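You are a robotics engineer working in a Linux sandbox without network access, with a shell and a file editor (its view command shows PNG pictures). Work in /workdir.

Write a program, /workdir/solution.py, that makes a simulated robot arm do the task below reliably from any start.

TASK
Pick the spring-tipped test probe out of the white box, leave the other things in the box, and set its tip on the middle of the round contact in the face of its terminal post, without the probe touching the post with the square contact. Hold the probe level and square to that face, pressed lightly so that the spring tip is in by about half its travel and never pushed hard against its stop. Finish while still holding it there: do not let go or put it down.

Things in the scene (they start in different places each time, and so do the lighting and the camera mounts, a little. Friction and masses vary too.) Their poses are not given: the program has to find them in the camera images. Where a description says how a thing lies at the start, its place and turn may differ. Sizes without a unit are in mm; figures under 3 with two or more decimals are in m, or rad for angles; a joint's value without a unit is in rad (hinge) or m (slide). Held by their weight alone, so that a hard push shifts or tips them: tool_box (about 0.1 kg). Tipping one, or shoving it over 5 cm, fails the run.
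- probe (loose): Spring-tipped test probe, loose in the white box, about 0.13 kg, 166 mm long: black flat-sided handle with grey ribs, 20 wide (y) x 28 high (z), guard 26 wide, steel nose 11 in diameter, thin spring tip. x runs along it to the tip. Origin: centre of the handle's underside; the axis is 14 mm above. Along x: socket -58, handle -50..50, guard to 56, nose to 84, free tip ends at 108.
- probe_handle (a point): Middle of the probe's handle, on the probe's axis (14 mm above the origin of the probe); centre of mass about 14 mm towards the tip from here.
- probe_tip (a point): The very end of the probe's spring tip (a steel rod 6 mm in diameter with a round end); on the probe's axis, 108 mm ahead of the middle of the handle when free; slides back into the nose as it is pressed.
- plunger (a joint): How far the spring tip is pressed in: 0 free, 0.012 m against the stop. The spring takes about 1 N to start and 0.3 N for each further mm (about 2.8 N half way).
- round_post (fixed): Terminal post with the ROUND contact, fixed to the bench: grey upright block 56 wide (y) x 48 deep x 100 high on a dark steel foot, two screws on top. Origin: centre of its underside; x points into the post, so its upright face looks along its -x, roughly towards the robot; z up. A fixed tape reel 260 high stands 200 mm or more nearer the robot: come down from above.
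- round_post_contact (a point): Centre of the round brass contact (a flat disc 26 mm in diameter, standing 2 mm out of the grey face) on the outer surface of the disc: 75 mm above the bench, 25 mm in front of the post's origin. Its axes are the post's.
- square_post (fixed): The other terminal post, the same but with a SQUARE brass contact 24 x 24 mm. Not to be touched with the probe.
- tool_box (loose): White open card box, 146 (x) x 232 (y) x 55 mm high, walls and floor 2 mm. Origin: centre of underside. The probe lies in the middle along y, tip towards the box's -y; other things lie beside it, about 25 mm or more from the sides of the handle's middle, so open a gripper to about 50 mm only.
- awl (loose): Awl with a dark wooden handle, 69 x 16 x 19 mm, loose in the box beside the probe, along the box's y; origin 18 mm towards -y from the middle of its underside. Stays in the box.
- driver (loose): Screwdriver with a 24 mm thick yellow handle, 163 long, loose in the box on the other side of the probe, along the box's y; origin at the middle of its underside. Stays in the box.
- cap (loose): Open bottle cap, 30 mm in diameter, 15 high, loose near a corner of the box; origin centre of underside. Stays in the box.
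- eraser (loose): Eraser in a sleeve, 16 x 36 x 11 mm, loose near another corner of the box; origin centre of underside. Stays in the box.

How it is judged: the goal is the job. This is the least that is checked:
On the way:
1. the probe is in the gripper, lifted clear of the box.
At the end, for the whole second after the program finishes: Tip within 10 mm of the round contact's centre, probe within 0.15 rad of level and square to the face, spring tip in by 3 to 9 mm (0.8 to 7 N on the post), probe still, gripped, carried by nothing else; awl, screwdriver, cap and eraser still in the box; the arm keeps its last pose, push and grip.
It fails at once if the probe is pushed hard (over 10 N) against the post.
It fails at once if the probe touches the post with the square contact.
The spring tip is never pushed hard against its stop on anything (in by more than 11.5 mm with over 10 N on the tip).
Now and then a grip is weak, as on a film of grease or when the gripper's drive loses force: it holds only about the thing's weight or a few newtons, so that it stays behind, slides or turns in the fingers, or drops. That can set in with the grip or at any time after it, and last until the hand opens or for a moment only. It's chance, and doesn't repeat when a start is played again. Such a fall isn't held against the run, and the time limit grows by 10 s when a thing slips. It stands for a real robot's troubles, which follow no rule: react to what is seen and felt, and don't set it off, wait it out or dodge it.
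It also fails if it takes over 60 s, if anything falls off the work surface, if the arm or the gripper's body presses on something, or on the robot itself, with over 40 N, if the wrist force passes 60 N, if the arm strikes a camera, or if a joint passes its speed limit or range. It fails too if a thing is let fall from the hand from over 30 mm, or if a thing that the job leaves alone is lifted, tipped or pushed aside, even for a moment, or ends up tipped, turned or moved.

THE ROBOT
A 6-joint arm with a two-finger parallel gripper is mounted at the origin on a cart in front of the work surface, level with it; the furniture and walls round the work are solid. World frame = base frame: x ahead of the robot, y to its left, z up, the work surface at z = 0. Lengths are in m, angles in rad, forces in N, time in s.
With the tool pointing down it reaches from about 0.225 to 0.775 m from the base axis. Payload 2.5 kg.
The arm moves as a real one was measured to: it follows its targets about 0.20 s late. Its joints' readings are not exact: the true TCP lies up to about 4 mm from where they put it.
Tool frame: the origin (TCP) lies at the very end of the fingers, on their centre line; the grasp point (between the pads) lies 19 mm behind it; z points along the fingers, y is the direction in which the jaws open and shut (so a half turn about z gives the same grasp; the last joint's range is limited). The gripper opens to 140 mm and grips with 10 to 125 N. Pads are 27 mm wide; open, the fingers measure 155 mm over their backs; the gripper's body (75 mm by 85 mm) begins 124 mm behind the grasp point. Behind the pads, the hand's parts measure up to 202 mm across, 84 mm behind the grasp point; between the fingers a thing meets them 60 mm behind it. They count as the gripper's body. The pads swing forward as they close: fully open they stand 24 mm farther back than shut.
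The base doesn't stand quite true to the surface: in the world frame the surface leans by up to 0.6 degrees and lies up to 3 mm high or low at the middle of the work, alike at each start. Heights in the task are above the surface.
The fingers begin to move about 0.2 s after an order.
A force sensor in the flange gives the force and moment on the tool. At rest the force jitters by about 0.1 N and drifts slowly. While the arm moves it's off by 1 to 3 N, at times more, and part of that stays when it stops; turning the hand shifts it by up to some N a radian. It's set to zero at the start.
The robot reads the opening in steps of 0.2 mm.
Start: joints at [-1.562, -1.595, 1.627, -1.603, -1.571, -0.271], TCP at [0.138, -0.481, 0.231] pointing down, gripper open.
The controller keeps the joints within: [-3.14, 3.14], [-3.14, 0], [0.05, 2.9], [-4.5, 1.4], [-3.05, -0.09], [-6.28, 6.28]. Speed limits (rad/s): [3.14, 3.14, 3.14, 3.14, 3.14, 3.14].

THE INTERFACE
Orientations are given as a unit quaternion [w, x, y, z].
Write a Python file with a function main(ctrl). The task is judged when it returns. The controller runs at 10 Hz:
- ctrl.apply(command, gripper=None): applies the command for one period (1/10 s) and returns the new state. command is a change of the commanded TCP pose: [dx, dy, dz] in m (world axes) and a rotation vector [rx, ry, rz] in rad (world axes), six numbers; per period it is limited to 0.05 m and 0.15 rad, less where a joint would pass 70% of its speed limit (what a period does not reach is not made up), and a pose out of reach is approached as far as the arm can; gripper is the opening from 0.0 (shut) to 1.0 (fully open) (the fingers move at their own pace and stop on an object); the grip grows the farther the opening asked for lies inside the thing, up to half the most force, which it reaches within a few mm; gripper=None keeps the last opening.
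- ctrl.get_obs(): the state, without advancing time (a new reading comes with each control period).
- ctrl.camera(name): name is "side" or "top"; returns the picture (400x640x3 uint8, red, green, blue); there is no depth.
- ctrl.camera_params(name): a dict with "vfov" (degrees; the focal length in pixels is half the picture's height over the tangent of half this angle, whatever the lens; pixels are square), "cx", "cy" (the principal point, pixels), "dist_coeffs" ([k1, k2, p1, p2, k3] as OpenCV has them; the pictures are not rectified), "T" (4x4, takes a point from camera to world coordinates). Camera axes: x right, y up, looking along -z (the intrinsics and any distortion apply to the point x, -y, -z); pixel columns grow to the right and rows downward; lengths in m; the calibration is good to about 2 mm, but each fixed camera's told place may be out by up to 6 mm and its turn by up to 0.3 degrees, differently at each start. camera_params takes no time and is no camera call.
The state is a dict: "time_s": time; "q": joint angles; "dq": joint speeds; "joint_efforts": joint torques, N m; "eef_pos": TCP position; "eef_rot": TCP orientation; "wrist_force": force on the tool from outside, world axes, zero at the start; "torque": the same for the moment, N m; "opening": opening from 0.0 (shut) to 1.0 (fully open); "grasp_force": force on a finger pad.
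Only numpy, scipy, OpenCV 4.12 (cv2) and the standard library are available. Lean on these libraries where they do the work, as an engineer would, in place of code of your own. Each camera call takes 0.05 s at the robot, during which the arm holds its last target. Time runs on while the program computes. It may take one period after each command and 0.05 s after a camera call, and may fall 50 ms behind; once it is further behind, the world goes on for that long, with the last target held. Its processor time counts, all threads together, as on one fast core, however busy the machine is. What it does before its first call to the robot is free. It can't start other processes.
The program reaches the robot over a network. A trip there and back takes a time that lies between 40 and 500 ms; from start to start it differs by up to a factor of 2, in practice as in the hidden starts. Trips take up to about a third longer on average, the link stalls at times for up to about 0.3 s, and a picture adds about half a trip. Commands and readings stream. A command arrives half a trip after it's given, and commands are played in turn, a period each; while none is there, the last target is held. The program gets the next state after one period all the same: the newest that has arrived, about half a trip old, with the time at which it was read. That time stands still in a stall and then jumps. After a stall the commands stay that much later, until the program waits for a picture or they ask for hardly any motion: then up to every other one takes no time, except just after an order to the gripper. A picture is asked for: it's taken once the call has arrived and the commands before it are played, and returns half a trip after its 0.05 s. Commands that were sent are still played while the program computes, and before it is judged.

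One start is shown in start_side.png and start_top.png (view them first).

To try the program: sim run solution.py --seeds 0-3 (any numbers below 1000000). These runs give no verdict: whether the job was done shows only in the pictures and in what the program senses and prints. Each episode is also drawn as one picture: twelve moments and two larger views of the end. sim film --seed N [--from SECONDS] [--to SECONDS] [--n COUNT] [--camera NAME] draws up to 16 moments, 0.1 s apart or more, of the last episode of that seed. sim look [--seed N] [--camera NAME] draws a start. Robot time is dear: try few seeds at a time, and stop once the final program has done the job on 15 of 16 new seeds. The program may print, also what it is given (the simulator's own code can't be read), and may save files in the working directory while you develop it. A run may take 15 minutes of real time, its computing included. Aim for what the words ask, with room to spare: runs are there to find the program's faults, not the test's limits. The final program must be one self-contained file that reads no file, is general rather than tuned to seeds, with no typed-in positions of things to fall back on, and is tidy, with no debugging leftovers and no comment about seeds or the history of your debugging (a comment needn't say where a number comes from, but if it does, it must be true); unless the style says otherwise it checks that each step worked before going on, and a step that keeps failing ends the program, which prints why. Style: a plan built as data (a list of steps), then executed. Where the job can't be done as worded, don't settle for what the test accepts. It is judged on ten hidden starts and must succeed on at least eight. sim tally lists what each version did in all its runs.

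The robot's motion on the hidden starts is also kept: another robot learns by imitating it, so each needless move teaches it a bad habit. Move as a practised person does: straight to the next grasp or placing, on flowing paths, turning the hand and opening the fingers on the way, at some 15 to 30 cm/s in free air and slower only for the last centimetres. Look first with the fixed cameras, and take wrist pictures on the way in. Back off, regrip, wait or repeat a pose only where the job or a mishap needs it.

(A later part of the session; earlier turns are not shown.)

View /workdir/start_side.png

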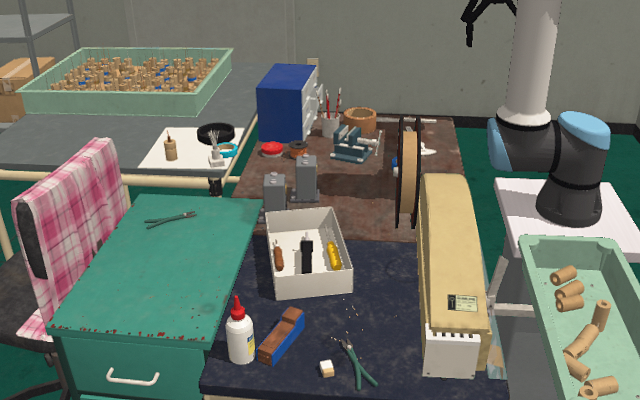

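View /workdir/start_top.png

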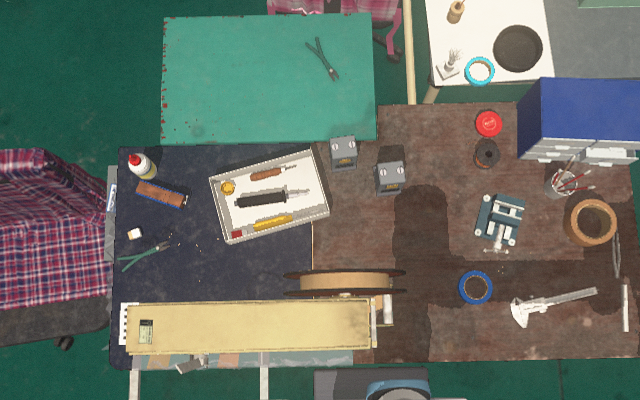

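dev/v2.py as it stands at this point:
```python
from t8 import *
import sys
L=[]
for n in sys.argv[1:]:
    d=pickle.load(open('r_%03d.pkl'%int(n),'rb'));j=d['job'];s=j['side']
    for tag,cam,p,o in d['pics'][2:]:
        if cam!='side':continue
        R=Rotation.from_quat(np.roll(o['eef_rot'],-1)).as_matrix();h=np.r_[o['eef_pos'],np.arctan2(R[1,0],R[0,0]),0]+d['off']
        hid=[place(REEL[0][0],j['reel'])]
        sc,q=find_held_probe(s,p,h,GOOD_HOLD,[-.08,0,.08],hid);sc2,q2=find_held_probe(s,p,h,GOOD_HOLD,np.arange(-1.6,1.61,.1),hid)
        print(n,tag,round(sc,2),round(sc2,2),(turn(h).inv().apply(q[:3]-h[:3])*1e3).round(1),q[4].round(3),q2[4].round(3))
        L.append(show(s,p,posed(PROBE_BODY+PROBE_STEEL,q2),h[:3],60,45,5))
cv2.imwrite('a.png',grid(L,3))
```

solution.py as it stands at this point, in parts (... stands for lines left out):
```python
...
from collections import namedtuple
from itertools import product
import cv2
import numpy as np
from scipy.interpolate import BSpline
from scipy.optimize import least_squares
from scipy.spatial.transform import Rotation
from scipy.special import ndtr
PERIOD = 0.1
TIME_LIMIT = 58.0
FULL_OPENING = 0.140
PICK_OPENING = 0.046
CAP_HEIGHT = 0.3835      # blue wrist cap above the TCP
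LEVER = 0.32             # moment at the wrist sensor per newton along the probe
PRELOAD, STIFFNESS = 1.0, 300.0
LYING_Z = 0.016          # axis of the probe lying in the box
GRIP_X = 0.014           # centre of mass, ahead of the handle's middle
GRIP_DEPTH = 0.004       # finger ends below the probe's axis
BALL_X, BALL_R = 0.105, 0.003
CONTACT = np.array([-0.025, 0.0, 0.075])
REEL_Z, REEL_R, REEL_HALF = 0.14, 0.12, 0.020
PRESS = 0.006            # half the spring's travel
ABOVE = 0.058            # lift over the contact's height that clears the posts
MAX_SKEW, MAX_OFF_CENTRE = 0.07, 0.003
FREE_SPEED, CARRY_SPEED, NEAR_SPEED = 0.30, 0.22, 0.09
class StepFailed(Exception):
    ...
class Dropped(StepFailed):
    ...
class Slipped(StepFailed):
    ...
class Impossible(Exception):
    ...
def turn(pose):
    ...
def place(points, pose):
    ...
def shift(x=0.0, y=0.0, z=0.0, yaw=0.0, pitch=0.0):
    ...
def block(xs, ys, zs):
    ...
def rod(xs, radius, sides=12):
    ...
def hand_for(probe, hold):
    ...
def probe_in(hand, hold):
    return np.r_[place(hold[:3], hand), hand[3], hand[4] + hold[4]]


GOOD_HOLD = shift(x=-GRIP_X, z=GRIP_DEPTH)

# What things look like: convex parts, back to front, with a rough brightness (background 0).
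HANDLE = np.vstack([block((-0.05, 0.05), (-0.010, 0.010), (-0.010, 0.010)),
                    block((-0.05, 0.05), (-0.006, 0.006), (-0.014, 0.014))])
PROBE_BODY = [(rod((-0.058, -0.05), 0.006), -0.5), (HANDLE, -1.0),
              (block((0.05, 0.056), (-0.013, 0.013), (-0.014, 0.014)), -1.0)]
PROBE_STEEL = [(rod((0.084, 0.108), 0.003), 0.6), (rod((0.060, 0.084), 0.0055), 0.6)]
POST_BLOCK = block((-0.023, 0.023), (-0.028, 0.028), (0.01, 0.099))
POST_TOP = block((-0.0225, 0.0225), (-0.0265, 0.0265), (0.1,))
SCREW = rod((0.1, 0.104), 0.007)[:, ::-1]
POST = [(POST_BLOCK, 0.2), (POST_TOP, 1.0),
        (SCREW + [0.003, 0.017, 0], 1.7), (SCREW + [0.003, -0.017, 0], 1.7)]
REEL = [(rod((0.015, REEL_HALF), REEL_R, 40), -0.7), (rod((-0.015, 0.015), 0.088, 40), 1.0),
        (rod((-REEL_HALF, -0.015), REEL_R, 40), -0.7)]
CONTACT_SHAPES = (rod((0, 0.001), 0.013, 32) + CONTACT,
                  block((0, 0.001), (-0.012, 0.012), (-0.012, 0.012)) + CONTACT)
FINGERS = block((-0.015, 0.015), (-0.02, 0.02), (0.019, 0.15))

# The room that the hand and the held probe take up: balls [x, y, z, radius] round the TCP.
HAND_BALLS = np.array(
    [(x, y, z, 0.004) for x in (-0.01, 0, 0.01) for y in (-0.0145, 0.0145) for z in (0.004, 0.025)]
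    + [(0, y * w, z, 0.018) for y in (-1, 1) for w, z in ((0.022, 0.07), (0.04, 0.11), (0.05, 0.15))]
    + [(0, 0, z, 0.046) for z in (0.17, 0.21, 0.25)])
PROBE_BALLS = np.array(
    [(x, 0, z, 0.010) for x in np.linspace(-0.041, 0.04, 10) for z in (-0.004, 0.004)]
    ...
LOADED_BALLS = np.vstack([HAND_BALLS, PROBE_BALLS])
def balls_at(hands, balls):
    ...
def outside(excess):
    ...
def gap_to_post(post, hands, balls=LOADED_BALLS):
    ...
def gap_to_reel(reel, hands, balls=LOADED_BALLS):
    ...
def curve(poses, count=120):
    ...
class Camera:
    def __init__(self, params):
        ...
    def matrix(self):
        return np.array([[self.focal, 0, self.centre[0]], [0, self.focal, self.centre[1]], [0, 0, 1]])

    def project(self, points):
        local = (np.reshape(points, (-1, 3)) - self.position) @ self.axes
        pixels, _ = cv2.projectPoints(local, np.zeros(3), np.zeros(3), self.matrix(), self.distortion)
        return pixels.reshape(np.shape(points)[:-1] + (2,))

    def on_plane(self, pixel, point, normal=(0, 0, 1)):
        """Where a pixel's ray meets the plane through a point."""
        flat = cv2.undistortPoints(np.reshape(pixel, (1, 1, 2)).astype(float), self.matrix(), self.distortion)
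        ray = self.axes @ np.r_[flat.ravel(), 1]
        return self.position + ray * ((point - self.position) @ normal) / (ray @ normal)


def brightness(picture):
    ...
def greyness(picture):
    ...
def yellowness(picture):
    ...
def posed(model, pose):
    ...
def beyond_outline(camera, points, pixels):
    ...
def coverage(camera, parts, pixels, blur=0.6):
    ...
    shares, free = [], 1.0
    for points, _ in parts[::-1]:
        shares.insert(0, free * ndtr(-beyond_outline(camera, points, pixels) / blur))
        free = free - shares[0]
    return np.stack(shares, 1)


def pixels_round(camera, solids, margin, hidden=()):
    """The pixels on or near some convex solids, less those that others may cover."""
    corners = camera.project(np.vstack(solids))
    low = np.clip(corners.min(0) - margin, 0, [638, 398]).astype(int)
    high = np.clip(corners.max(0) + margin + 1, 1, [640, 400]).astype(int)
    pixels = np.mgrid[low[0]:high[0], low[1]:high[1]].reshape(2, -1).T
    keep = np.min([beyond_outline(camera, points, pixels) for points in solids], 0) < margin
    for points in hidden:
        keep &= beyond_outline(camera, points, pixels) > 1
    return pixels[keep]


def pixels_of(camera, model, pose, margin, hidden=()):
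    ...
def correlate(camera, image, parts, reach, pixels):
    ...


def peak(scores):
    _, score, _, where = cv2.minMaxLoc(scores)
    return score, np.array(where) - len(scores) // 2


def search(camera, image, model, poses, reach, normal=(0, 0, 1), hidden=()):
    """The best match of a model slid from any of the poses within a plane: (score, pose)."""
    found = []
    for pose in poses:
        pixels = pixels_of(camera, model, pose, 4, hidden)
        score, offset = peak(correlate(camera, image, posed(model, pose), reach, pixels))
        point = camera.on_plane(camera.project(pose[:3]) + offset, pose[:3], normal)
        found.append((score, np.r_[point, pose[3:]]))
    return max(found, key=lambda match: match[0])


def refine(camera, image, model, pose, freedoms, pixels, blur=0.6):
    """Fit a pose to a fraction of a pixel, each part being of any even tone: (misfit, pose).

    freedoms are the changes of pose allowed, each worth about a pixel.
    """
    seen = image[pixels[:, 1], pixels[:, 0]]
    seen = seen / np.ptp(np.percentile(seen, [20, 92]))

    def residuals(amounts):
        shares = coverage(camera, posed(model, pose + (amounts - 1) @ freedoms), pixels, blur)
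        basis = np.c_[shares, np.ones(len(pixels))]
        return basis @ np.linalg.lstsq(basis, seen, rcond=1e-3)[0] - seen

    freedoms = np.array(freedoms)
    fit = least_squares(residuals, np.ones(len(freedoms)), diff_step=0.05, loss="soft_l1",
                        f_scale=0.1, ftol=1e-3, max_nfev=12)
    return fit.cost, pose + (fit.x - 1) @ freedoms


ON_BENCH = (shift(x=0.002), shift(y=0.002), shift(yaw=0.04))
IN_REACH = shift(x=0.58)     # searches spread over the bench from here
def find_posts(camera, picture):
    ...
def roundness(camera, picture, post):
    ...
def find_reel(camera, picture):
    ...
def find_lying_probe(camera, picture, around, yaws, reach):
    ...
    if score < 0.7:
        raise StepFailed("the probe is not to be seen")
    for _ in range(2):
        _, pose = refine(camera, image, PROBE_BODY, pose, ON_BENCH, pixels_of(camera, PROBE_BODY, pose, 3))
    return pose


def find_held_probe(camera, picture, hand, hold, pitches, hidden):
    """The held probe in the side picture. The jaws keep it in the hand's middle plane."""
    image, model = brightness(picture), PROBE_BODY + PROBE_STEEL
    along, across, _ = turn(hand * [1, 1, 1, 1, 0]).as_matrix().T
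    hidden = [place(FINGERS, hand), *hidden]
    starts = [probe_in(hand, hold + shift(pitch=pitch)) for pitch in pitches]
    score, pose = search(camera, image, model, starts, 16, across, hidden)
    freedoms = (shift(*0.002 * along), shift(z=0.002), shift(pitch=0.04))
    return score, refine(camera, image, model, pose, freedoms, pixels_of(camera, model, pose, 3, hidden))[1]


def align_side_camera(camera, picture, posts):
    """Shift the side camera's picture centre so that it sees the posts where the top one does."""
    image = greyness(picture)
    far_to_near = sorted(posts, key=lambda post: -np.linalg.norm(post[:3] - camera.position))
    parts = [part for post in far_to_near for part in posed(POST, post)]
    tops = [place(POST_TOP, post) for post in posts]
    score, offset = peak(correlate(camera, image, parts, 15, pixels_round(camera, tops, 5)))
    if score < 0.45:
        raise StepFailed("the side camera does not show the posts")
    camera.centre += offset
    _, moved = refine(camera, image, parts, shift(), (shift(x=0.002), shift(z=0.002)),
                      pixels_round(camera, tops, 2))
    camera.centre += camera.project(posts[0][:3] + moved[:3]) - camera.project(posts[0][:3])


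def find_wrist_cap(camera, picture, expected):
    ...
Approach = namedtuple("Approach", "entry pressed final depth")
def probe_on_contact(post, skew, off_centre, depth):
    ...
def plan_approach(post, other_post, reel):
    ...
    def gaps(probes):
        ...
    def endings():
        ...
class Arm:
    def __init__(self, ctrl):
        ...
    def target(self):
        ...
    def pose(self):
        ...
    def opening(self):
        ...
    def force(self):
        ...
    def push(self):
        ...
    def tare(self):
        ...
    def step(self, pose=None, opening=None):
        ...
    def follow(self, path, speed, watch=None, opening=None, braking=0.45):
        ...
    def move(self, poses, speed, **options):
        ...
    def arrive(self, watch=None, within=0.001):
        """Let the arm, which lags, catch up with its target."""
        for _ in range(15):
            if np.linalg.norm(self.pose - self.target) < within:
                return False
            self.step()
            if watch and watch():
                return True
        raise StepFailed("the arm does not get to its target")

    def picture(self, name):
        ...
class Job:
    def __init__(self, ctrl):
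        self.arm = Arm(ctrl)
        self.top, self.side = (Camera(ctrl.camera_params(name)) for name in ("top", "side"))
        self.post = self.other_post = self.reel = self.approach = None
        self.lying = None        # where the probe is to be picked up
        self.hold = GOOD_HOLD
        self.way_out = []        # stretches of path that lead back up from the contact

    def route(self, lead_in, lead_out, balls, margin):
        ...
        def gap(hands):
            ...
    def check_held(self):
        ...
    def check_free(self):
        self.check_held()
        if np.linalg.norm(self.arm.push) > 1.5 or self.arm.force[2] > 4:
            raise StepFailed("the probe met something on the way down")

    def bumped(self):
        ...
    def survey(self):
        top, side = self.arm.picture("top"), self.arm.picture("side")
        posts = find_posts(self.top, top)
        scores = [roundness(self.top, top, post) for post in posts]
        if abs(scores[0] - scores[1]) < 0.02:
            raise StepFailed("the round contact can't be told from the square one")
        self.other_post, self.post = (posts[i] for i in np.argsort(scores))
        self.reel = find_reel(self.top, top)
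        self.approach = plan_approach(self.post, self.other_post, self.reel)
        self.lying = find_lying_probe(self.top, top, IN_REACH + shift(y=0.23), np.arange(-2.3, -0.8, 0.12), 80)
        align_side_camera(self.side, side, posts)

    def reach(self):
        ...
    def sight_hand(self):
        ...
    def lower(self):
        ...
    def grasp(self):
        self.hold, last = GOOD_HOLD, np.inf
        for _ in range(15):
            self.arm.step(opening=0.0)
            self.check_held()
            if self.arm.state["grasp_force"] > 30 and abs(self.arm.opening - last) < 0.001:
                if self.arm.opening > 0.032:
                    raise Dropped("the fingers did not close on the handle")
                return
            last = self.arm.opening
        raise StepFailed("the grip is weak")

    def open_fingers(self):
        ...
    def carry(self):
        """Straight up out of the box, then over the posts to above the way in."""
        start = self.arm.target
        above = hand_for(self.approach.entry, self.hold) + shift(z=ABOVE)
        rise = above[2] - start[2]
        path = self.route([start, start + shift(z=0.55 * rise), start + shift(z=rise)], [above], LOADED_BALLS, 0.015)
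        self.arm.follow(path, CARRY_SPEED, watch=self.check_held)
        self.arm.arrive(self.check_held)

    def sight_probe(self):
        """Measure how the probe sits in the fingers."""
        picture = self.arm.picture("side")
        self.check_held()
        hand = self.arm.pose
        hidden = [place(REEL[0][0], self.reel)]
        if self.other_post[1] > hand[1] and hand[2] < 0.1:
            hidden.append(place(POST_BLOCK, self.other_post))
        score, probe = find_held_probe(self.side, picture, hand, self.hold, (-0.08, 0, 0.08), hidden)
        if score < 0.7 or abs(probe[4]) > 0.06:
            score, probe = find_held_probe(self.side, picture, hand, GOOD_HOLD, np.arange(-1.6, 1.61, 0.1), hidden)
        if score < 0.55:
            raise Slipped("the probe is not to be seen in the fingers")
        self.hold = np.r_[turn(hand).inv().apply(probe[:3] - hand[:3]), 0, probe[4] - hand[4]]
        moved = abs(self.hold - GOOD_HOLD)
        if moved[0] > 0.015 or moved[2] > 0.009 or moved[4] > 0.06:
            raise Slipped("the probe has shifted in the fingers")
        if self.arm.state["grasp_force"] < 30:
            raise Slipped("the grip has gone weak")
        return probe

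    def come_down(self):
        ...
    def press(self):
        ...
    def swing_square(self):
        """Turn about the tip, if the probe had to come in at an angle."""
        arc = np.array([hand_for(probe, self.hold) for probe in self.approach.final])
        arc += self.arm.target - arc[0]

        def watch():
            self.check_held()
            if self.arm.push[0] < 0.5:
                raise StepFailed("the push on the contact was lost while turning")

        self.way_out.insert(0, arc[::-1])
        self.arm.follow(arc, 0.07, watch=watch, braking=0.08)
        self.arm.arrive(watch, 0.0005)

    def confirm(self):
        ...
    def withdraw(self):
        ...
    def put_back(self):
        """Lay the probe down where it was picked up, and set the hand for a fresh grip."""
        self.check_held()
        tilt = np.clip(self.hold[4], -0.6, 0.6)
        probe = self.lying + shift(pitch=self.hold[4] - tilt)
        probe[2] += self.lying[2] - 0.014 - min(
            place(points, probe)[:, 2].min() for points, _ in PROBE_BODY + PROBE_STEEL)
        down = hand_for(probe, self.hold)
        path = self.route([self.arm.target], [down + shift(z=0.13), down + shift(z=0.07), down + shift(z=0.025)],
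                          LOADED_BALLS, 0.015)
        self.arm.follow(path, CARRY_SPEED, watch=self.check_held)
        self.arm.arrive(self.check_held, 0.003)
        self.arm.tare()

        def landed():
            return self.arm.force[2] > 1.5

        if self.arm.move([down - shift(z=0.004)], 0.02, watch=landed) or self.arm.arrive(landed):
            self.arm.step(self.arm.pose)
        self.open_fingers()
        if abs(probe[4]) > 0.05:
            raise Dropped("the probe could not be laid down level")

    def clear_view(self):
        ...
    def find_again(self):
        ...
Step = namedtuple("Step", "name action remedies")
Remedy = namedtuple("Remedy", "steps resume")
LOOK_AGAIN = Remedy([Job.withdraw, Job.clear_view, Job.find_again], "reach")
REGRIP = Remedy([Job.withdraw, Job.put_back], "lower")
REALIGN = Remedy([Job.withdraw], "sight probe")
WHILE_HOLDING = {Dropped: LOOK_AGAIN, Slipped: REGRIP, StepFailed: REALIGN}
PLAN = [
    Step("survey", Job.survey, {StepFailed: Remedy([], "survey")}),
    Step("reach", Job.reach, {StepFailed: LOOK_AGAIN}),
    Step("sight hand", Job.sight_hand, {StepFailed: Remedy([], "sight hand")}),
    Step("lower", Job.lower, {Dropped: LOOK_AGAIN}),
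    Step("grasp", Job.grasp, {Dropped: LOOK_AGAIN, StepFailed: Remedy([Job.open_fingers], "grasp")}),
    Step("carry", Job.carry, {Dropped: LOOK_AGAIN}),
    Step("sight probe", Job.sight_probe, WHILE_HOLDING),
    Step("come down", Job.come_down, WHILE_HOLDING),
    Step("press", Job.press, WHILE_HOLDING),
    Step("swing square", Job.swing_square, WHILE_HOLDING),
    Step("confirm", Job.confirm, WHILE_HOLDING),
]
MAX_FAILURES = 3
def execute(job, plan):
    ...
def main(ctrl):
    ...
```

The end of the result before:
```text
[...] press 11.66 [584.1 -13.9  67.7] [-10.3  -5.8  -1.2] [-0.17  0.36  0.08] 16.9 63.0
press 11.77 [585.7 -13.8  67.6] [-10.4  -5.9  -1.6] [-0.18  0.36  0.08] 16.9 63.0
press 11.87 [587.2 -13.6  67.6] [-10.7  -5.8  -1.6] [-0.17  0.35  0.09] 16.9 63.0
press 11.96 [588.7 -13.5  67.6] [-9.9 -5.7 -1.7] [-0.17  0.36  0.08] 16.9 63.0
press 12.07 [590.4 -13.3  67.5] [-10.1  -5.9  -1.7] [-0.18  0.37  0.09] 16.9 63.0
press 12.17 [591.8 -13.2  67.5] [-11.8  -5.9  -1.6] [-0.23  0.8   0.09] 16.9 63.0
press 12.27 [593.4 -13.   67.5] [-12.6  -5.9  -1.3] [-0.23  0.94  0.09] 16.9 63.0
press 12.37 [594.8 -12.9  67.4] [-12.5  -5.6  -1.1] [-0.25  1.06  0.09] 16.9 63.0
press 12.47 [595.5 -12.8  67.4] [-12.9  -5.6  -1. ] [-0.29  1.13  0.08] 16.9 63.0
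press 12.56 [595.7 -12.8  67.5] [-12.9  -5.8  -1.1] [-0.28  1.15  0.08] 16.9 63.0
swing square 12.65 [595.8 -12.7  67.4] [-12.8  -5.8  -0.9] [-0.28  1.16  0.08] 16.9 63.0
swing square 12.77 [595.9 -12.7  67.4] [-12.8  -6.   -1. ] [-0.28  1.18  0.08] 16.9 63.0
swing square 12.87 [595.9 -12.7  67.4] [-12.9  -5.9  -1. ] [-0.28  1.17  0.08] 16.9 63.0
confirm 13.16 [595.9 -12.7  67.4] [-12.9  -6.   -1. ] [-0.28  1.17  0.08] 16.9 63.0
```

```bash
cd /workdir; python3 - <<'E'
s=open('solution.py').read()
i=s.index("def find_held_probe");j=s.index("def align_side_camera")
s=s[:i]+'''def standing_out(picture, empty, black_at):
    """What differs from the empty scene: -1 where black, +1 where steel grey, 0 elsewhere."""
    def ramp(values, start, end):
        return np.clip((values - start) / (end - start), 0, 1)

    high, low = picture.max(2).astype(np.float32), picture.min(2).astype(np.float32)
    change = cv2.absdiff(picture, empty).max(2).astype(np.float32)
    level = high + 1.5 * (high - low)
    level -= np.median(level[black_at[:, 1], black_at[:, 0]])
    black = ramp(level, 50, 25) * ramp(change, 6, 16)
    steel = ramp(level, 50, 75) * ramp(change, 15, 35) * ramp(high - low, 35, 20)
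    return steel - black


def find_held_probe(camera, picture, empty, hand, hold, pitches, hidden):
    """The held probe in the side picture: (score, pose). The jaws keep it in their middle plane."""
    fingers, linkage = place(FINGERS, hand), place(LINKAGE, hand)
    hidden = [fingers, linkage, *hidden]
    image = standing_out(picture, empty, pixels_round(camera, [fingers], -3))
    columns, rows = pixels_round(camera, hidden, 1).T
    image[rows, columns] = 0
    model = PROBE_BODY + PROBE_STEEL
    along, across, _ = turn(hand * [1, 1, 1, 1, 0]).as_matrix().T
    starts = [probe_in(hand, hold + shift(pitch=pitch)) for pitch in pitches]
    score, pose = search(camera, image, model, starts, 16, across, hidden)
    freedoms = (shift(*0.002 * along), shift(z=0.002), shift(pitch=0.04))
    return score, refine(camera, image, model, pose, freedoms, pixels_of(camera, model, pose, 3, hidden))[1]


'''+s[j:]
s=s.replace("(0.019, 0.15))\n","(0.019, 0.075))\nLINKAGE = block((-0.02, 0.02), (-0.055, 0.055), (0.07, 0.2))\n")
s=s.replace("find_held_probe(self.side, picture, hand,","find_held_probe(self.side, picture, self.empty, hand,")
s=s.replace("        self.lying = None ","        self.empty = None        # the side picture without the arm in it\n        self.lying = None ")
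s=s.replace('''top, side = self.arm.picture("top"), self.arm.picture("side")''','''top, self.empty = self.arm.picture("top"), self.arm.picture("side")''').replace("align_side_camera(self.side, side, posts)","align_side_camera(self.side, self.empty, posts)")
s=s.replace("        self.arm.arrive(watch, 0.0005)\n","        self.arm.arrive(watch)\n")
s=s.replace('''        self.arm.follow(path, CARRY_SPEED, watch=self.check_held)
        self.arm.arrive(self.check_held)

    def sight_probe(self):
        """Measure how the probe sits in the fingers."""
''','''        self.arm.follow(path, CARRY_SPEED, watch=self.check_held)

    def sight_probe(self):
        """Measure how the probe sits in the fingers."""
        self.arm.arrive(self.check_held)
''')
s=s.replace('''        """Let the arm, which lags, catch up with its target."""
        for _ in range(15):
            if np.linalg.norm(self.pose - self.target) < within:''','''        """Let the arm, which lags, catch up with its target. Stops early like follow()."""
        for _ in range(20):
            gap, still = np.linalg.norm(self.pose - self.target), abs(self.state["dq"]).max() < 0.004
            if gap < within or (still and gap < 0.002):''')
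open('solution.py','w').write(s)
s=open('dev/v2.py').read()
s=s.replace("(s,p,h,","(s,p,d['pics'][1][2],h,")
s=s.replace("h[:3],60,45,5))","h[:3],60,45,5));f=standing_out(p,d['pics'][1][2],pixels_round(s,[place(FINGERS,h)],-3));L.append(show(s,np.dstack([f*120+128]*3).astype(np.uint8),[],h[:3],60,45,5))").replace("grid(L,3)","cv2.resize(grid(L,4),None,fx=.75,fy=.75,interpolation=cv2.INTER_AREA)")
open('dev/v2.py','w').write(s)
E
cd dev; python3 v2.py 0 1 2 3
```

View /workdir/dev/a.png

```text
0 sight probe 0.76 0.76 [-18.8   0.    5.9] -0.005 -0.005
0 confirm 0.75 0.75 [-18.6  -0.    7.8] 0.018 0.018
1 sight probe 0.85 0.85 [-20.7   0.    7.7] 0.01 0.01
1 confirm 0.84 0.84 [-21.   -0.    6.9] -0.005 -0.005
2 sight probe 0.79 0.79 [-7.4 -0.   6.5] -0.001 -0.001
2 sight probe 0.82 0.82 [-7.8 -0.   3.3] -0.001 -0.001
2 sight probe 0.84 0.84 [-7.8  0.   2. ] -0.003 -0.003
3 sight probe 0.69 0.69 [-2.4 -0.   8.3] 0.011 0.011
3 sight probe 0.4 0.56 [-3.3  0.  24.6] -0.274 -0.267
3 sight probe 0.39 0.55 [-4.6  0.  26.9] -0.303 -0.271
```

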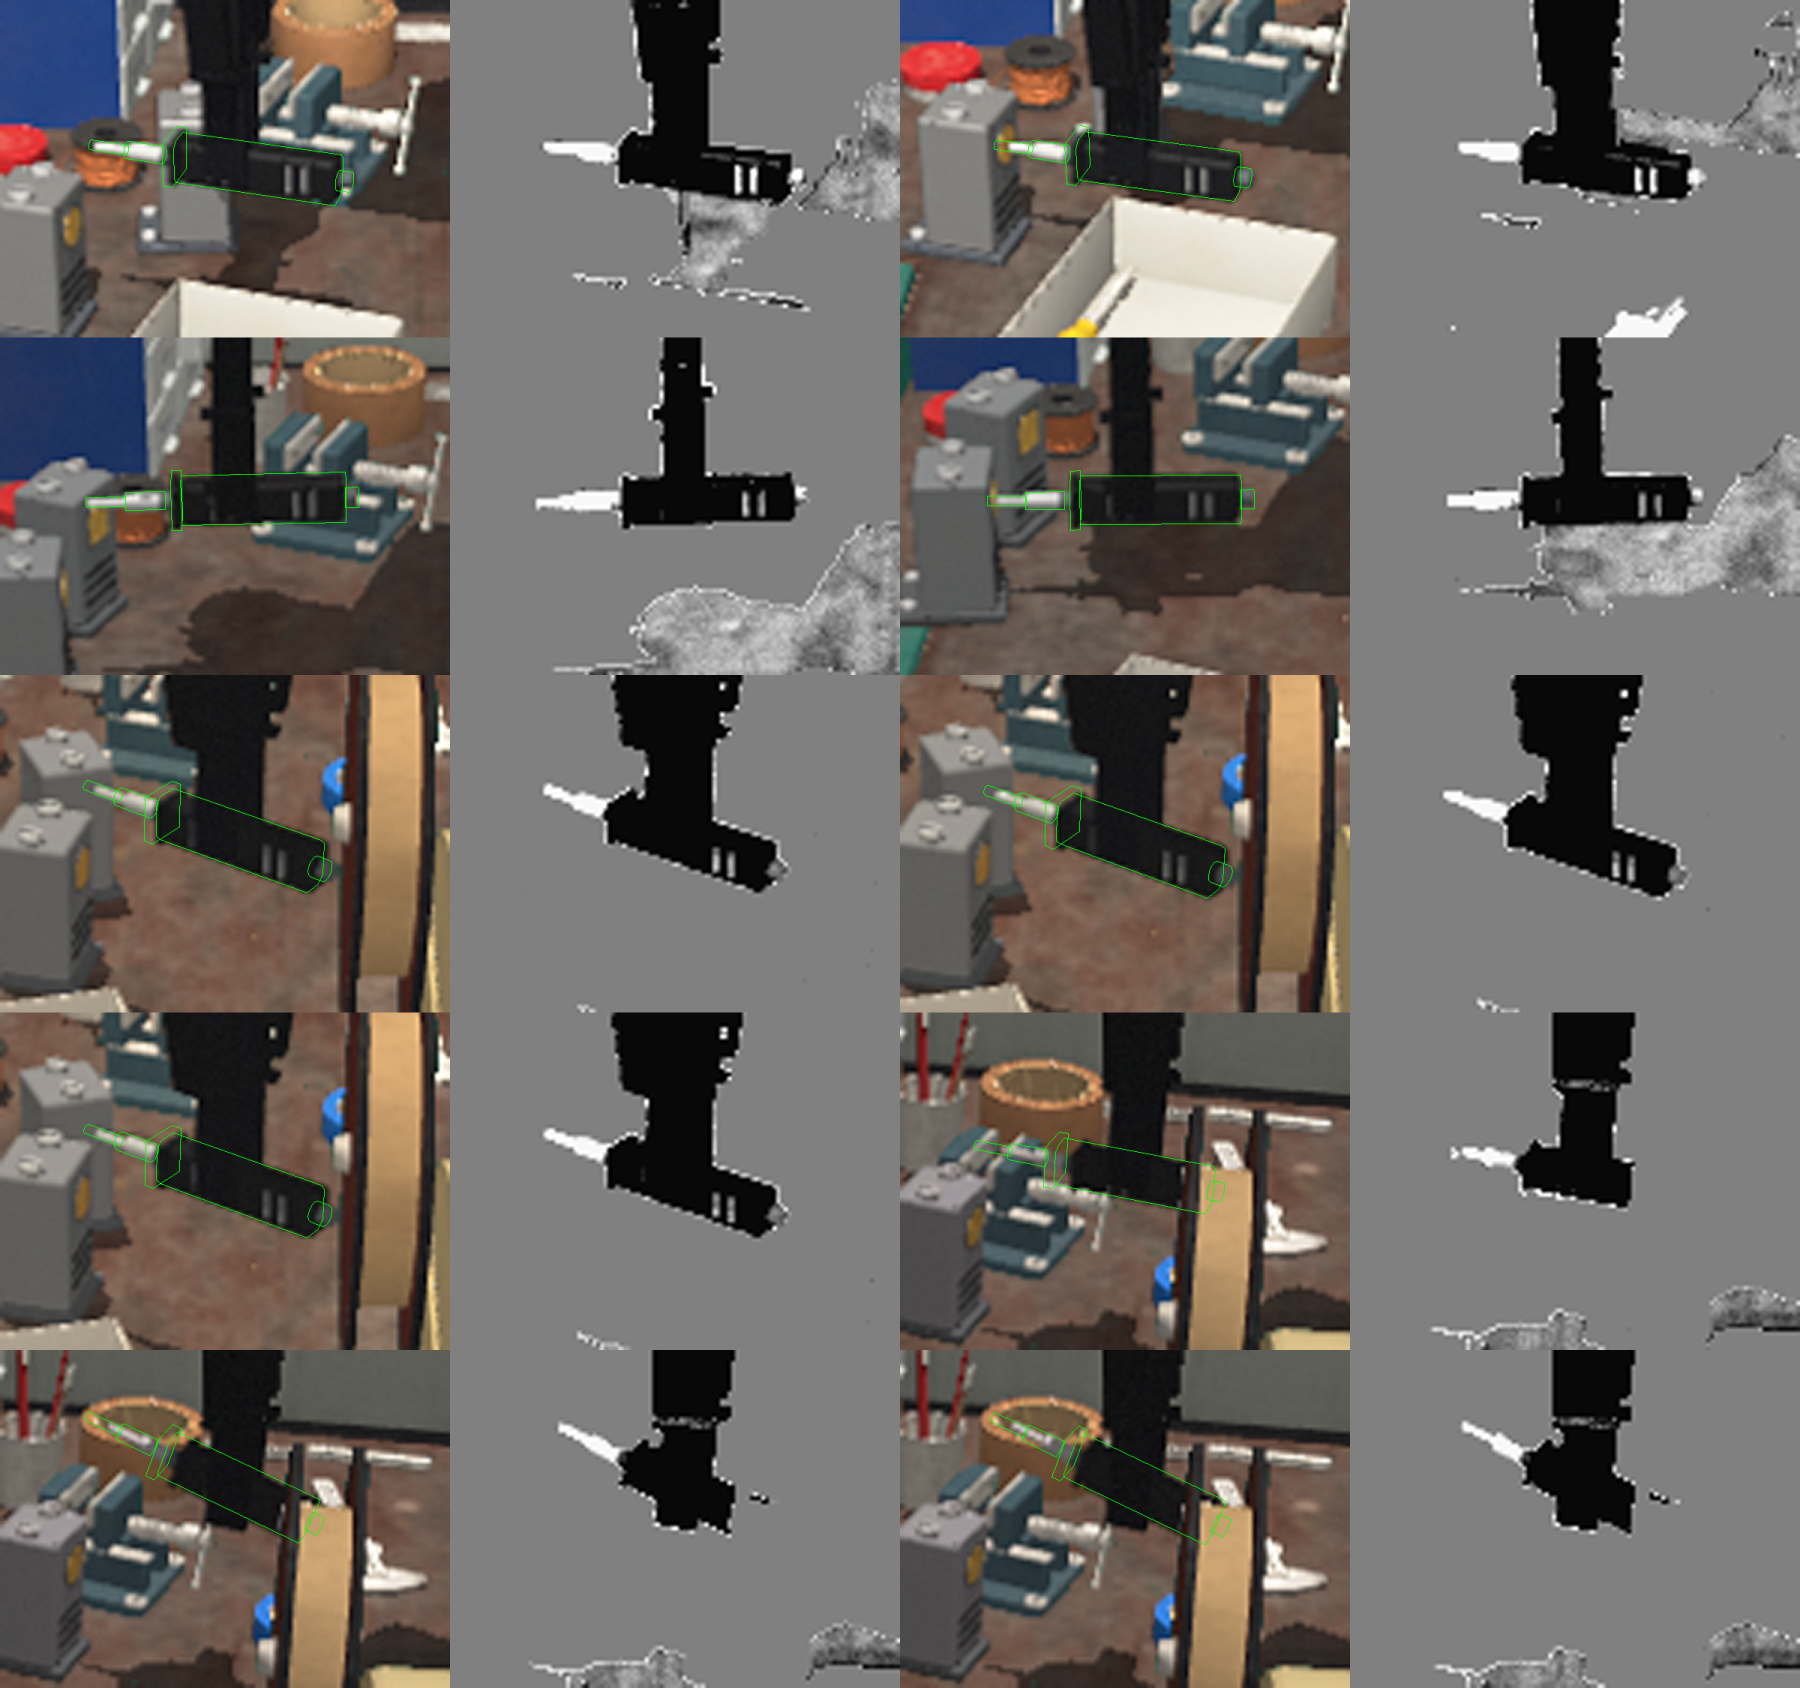

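```bash
cd /workdir; python3 - <<'E'
s=open('solution.py').read()
i=s.index("def pixels_round");j=s.index("def peak")
s=s[:i]+'''def pixels_round(camera, solids, margin):
    """The pixels on or near some convex solids."""
    corners = camera.project(np.vstack(solids))
    low = np.clip(corners.min(0) - margin, 0, [638, 398]).astype(int)
    high = np.clip(corners.max(0) + margin + 1, 1, [640, 400]).astype(int)
    pixels = np.mgrid[low[0]:high[0], low[1]:high[1]].reshape(2, -1).T
    return pixels[np.min([beyond_outline(camera, points, pixels) for points in solids], 0) < margin]


def pixels_of(camera, model, pose, margin):
    return pixels_round(camera, [points for points, _ in posed(model, pose)], margin)


def correlate(camera, image, parts, reach, pixels):
    """Slide the parts' look over the image, leaving out its hidden (NaN) pixels.

    Returns a square map of correlation coefficients, centred on no shift.
    """
    low = pixels.min(0)
    width, height = pixels.max(0) - low + 1
    template, mask = np.zeros((2, height, width), np.float32)
    columns, rows = (pixels - low).T
    template[rows, columns] = coverage(camera, parts, pixels) @ [tone for _, tone in parts]
    mask[rows, columns] = 1
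    window = image[np.ix_(np.clip(low[1] + np.arange(-reach, height + reach), 0, 399),
                          np.clip(low[0] + np.arange(-reach, width + reach), 0, 639))]
    shown = np.isfinite(window).astype(np.float32)
    if shown.all():
        scores = cv2.matchTemplate(window, template, cv2.TM_CCOEFF_NORMED, mask=mask)
        return np.where(abs(scores) <= 1, scores, 0)
    window = np.nan_to_num(window)
    count, w, ww, t, tt, wt = (cv2.matchTemplate(a, b, cv2.TM_CCORR) for a, b in (
        (shown, mask), (window, mask), (window ** 2, mask),
        (shown, template), (shown, template ** 2), (window, template)))
    spread = np.sqrt(np.maximum((count * ww - w * w) * (count * tt - t * t), 1))
    return np.where(count > 0.25 * len(pixels), (count * wt - w * t) / spread, 0)


'''+s[j:]
s=s.replace("normal=(0, 0, 1), hidden=()):","normal=(0, 0, 1)):").replace("pixels_of(camera, model, pose, 4, hidden)","pixels_of(camera, model, pose, 4)")
s=s.replace("16, across, hidden)","16, across)").replace("pose, 3, hidden))","pose, 3))")
s=s.replace('''    seen = image[pixels[:, 1], pixels[:, 0]]
    seen = seen / np.ptp(np.percentile(seen, [20, 92]))
''','''    seen = image[pixels[:, 1], pixels[:, 0]]
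    pixels, seen = pixels[np.isfinite(seen)], seen[np.isfinite(seen)]
    seen = seen / max(np.ptp(np.percentile(seen, [20, 92])), 0.01)
''')
s=s.replace('''    fingers, linkage = place(FINGERS, hand), place(LINKAGE, hand)
    hidden = [fingers, linkage, *hidden]
''','''    fingers = place(FINGERS, hand)
''').replace('''    columns, rows = pixels_round(camera, hidden, 1).T
    image[rows, columns] = 0
''','''    for solid in (fingers, place(LINKAGE, hand), *hidden):
        columns, rows = pixels_round(camera, [solid], 1.5).T
        image[rows, columns] = np.nan
''')
s=s.replace("ramp(level, 50, 75) * ramp(change, 15, 35)","ramp(level, 40, 65) * ramp(low - empty.min(2), 5, 30)")
s=s.replace("self.lying = find_lying_probe(self.top, top,","self.home = find_lying_probe(self.top, top,").replace('''        align_side_camera(self.side, self.empty''','''        self.lying = self.home
        align_side_camera(self.side, self.empty''').replace("        self.lying = None ","        self.home = None         # where the probe lay in the box\n        self.lying = None ")
s=s.replace('''        self.check_held()
        tilt =''','''        self.check_held()
        self.lying = self.home
        tilt =''').replace("where it was picked up, and set the hand for a fresh grip","in its place in the box, for a fresh grip")
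open('solution.py','w').write(s)
E
cd dev; python3 v2.py 0 1 2 3
```

View /workdir/dev/a.png

```text
0 sight probe 0.79 0.79 [-18.5   0.    5.9] -0.004 -0.004
0 confirm 0.79 0.79 [-18.6  -0.    7.8] 0.019 0.019
1 sight probe 0.87 0.87 [-20.6   0.    7.7] 0.008 0.008
1 confirm 0.89 0.89 [-20.8  -0.    6.9] -0.004 -0.004
2 sight probe 0.87 0.87 [-8.  -0.   6.4] 0.003 0.003
2 sight probe 0.88 0.88 [-8.2  0.   3.4] 0.003 0.003
2 sight probe 0.88 0.88 [-8.  0.  2.] -0.002 -0.002
3 sight probe 0.76 0.79 [-3.5 -0.   8.7] 0.015 -1.392
3 sight probe 0.53 0.69 [-20.5   0.   44.4] 0.107 -1.042
3 sight probe 0.5 0.69 [-21.7   0.   44.7] 0.075 -1.049
```

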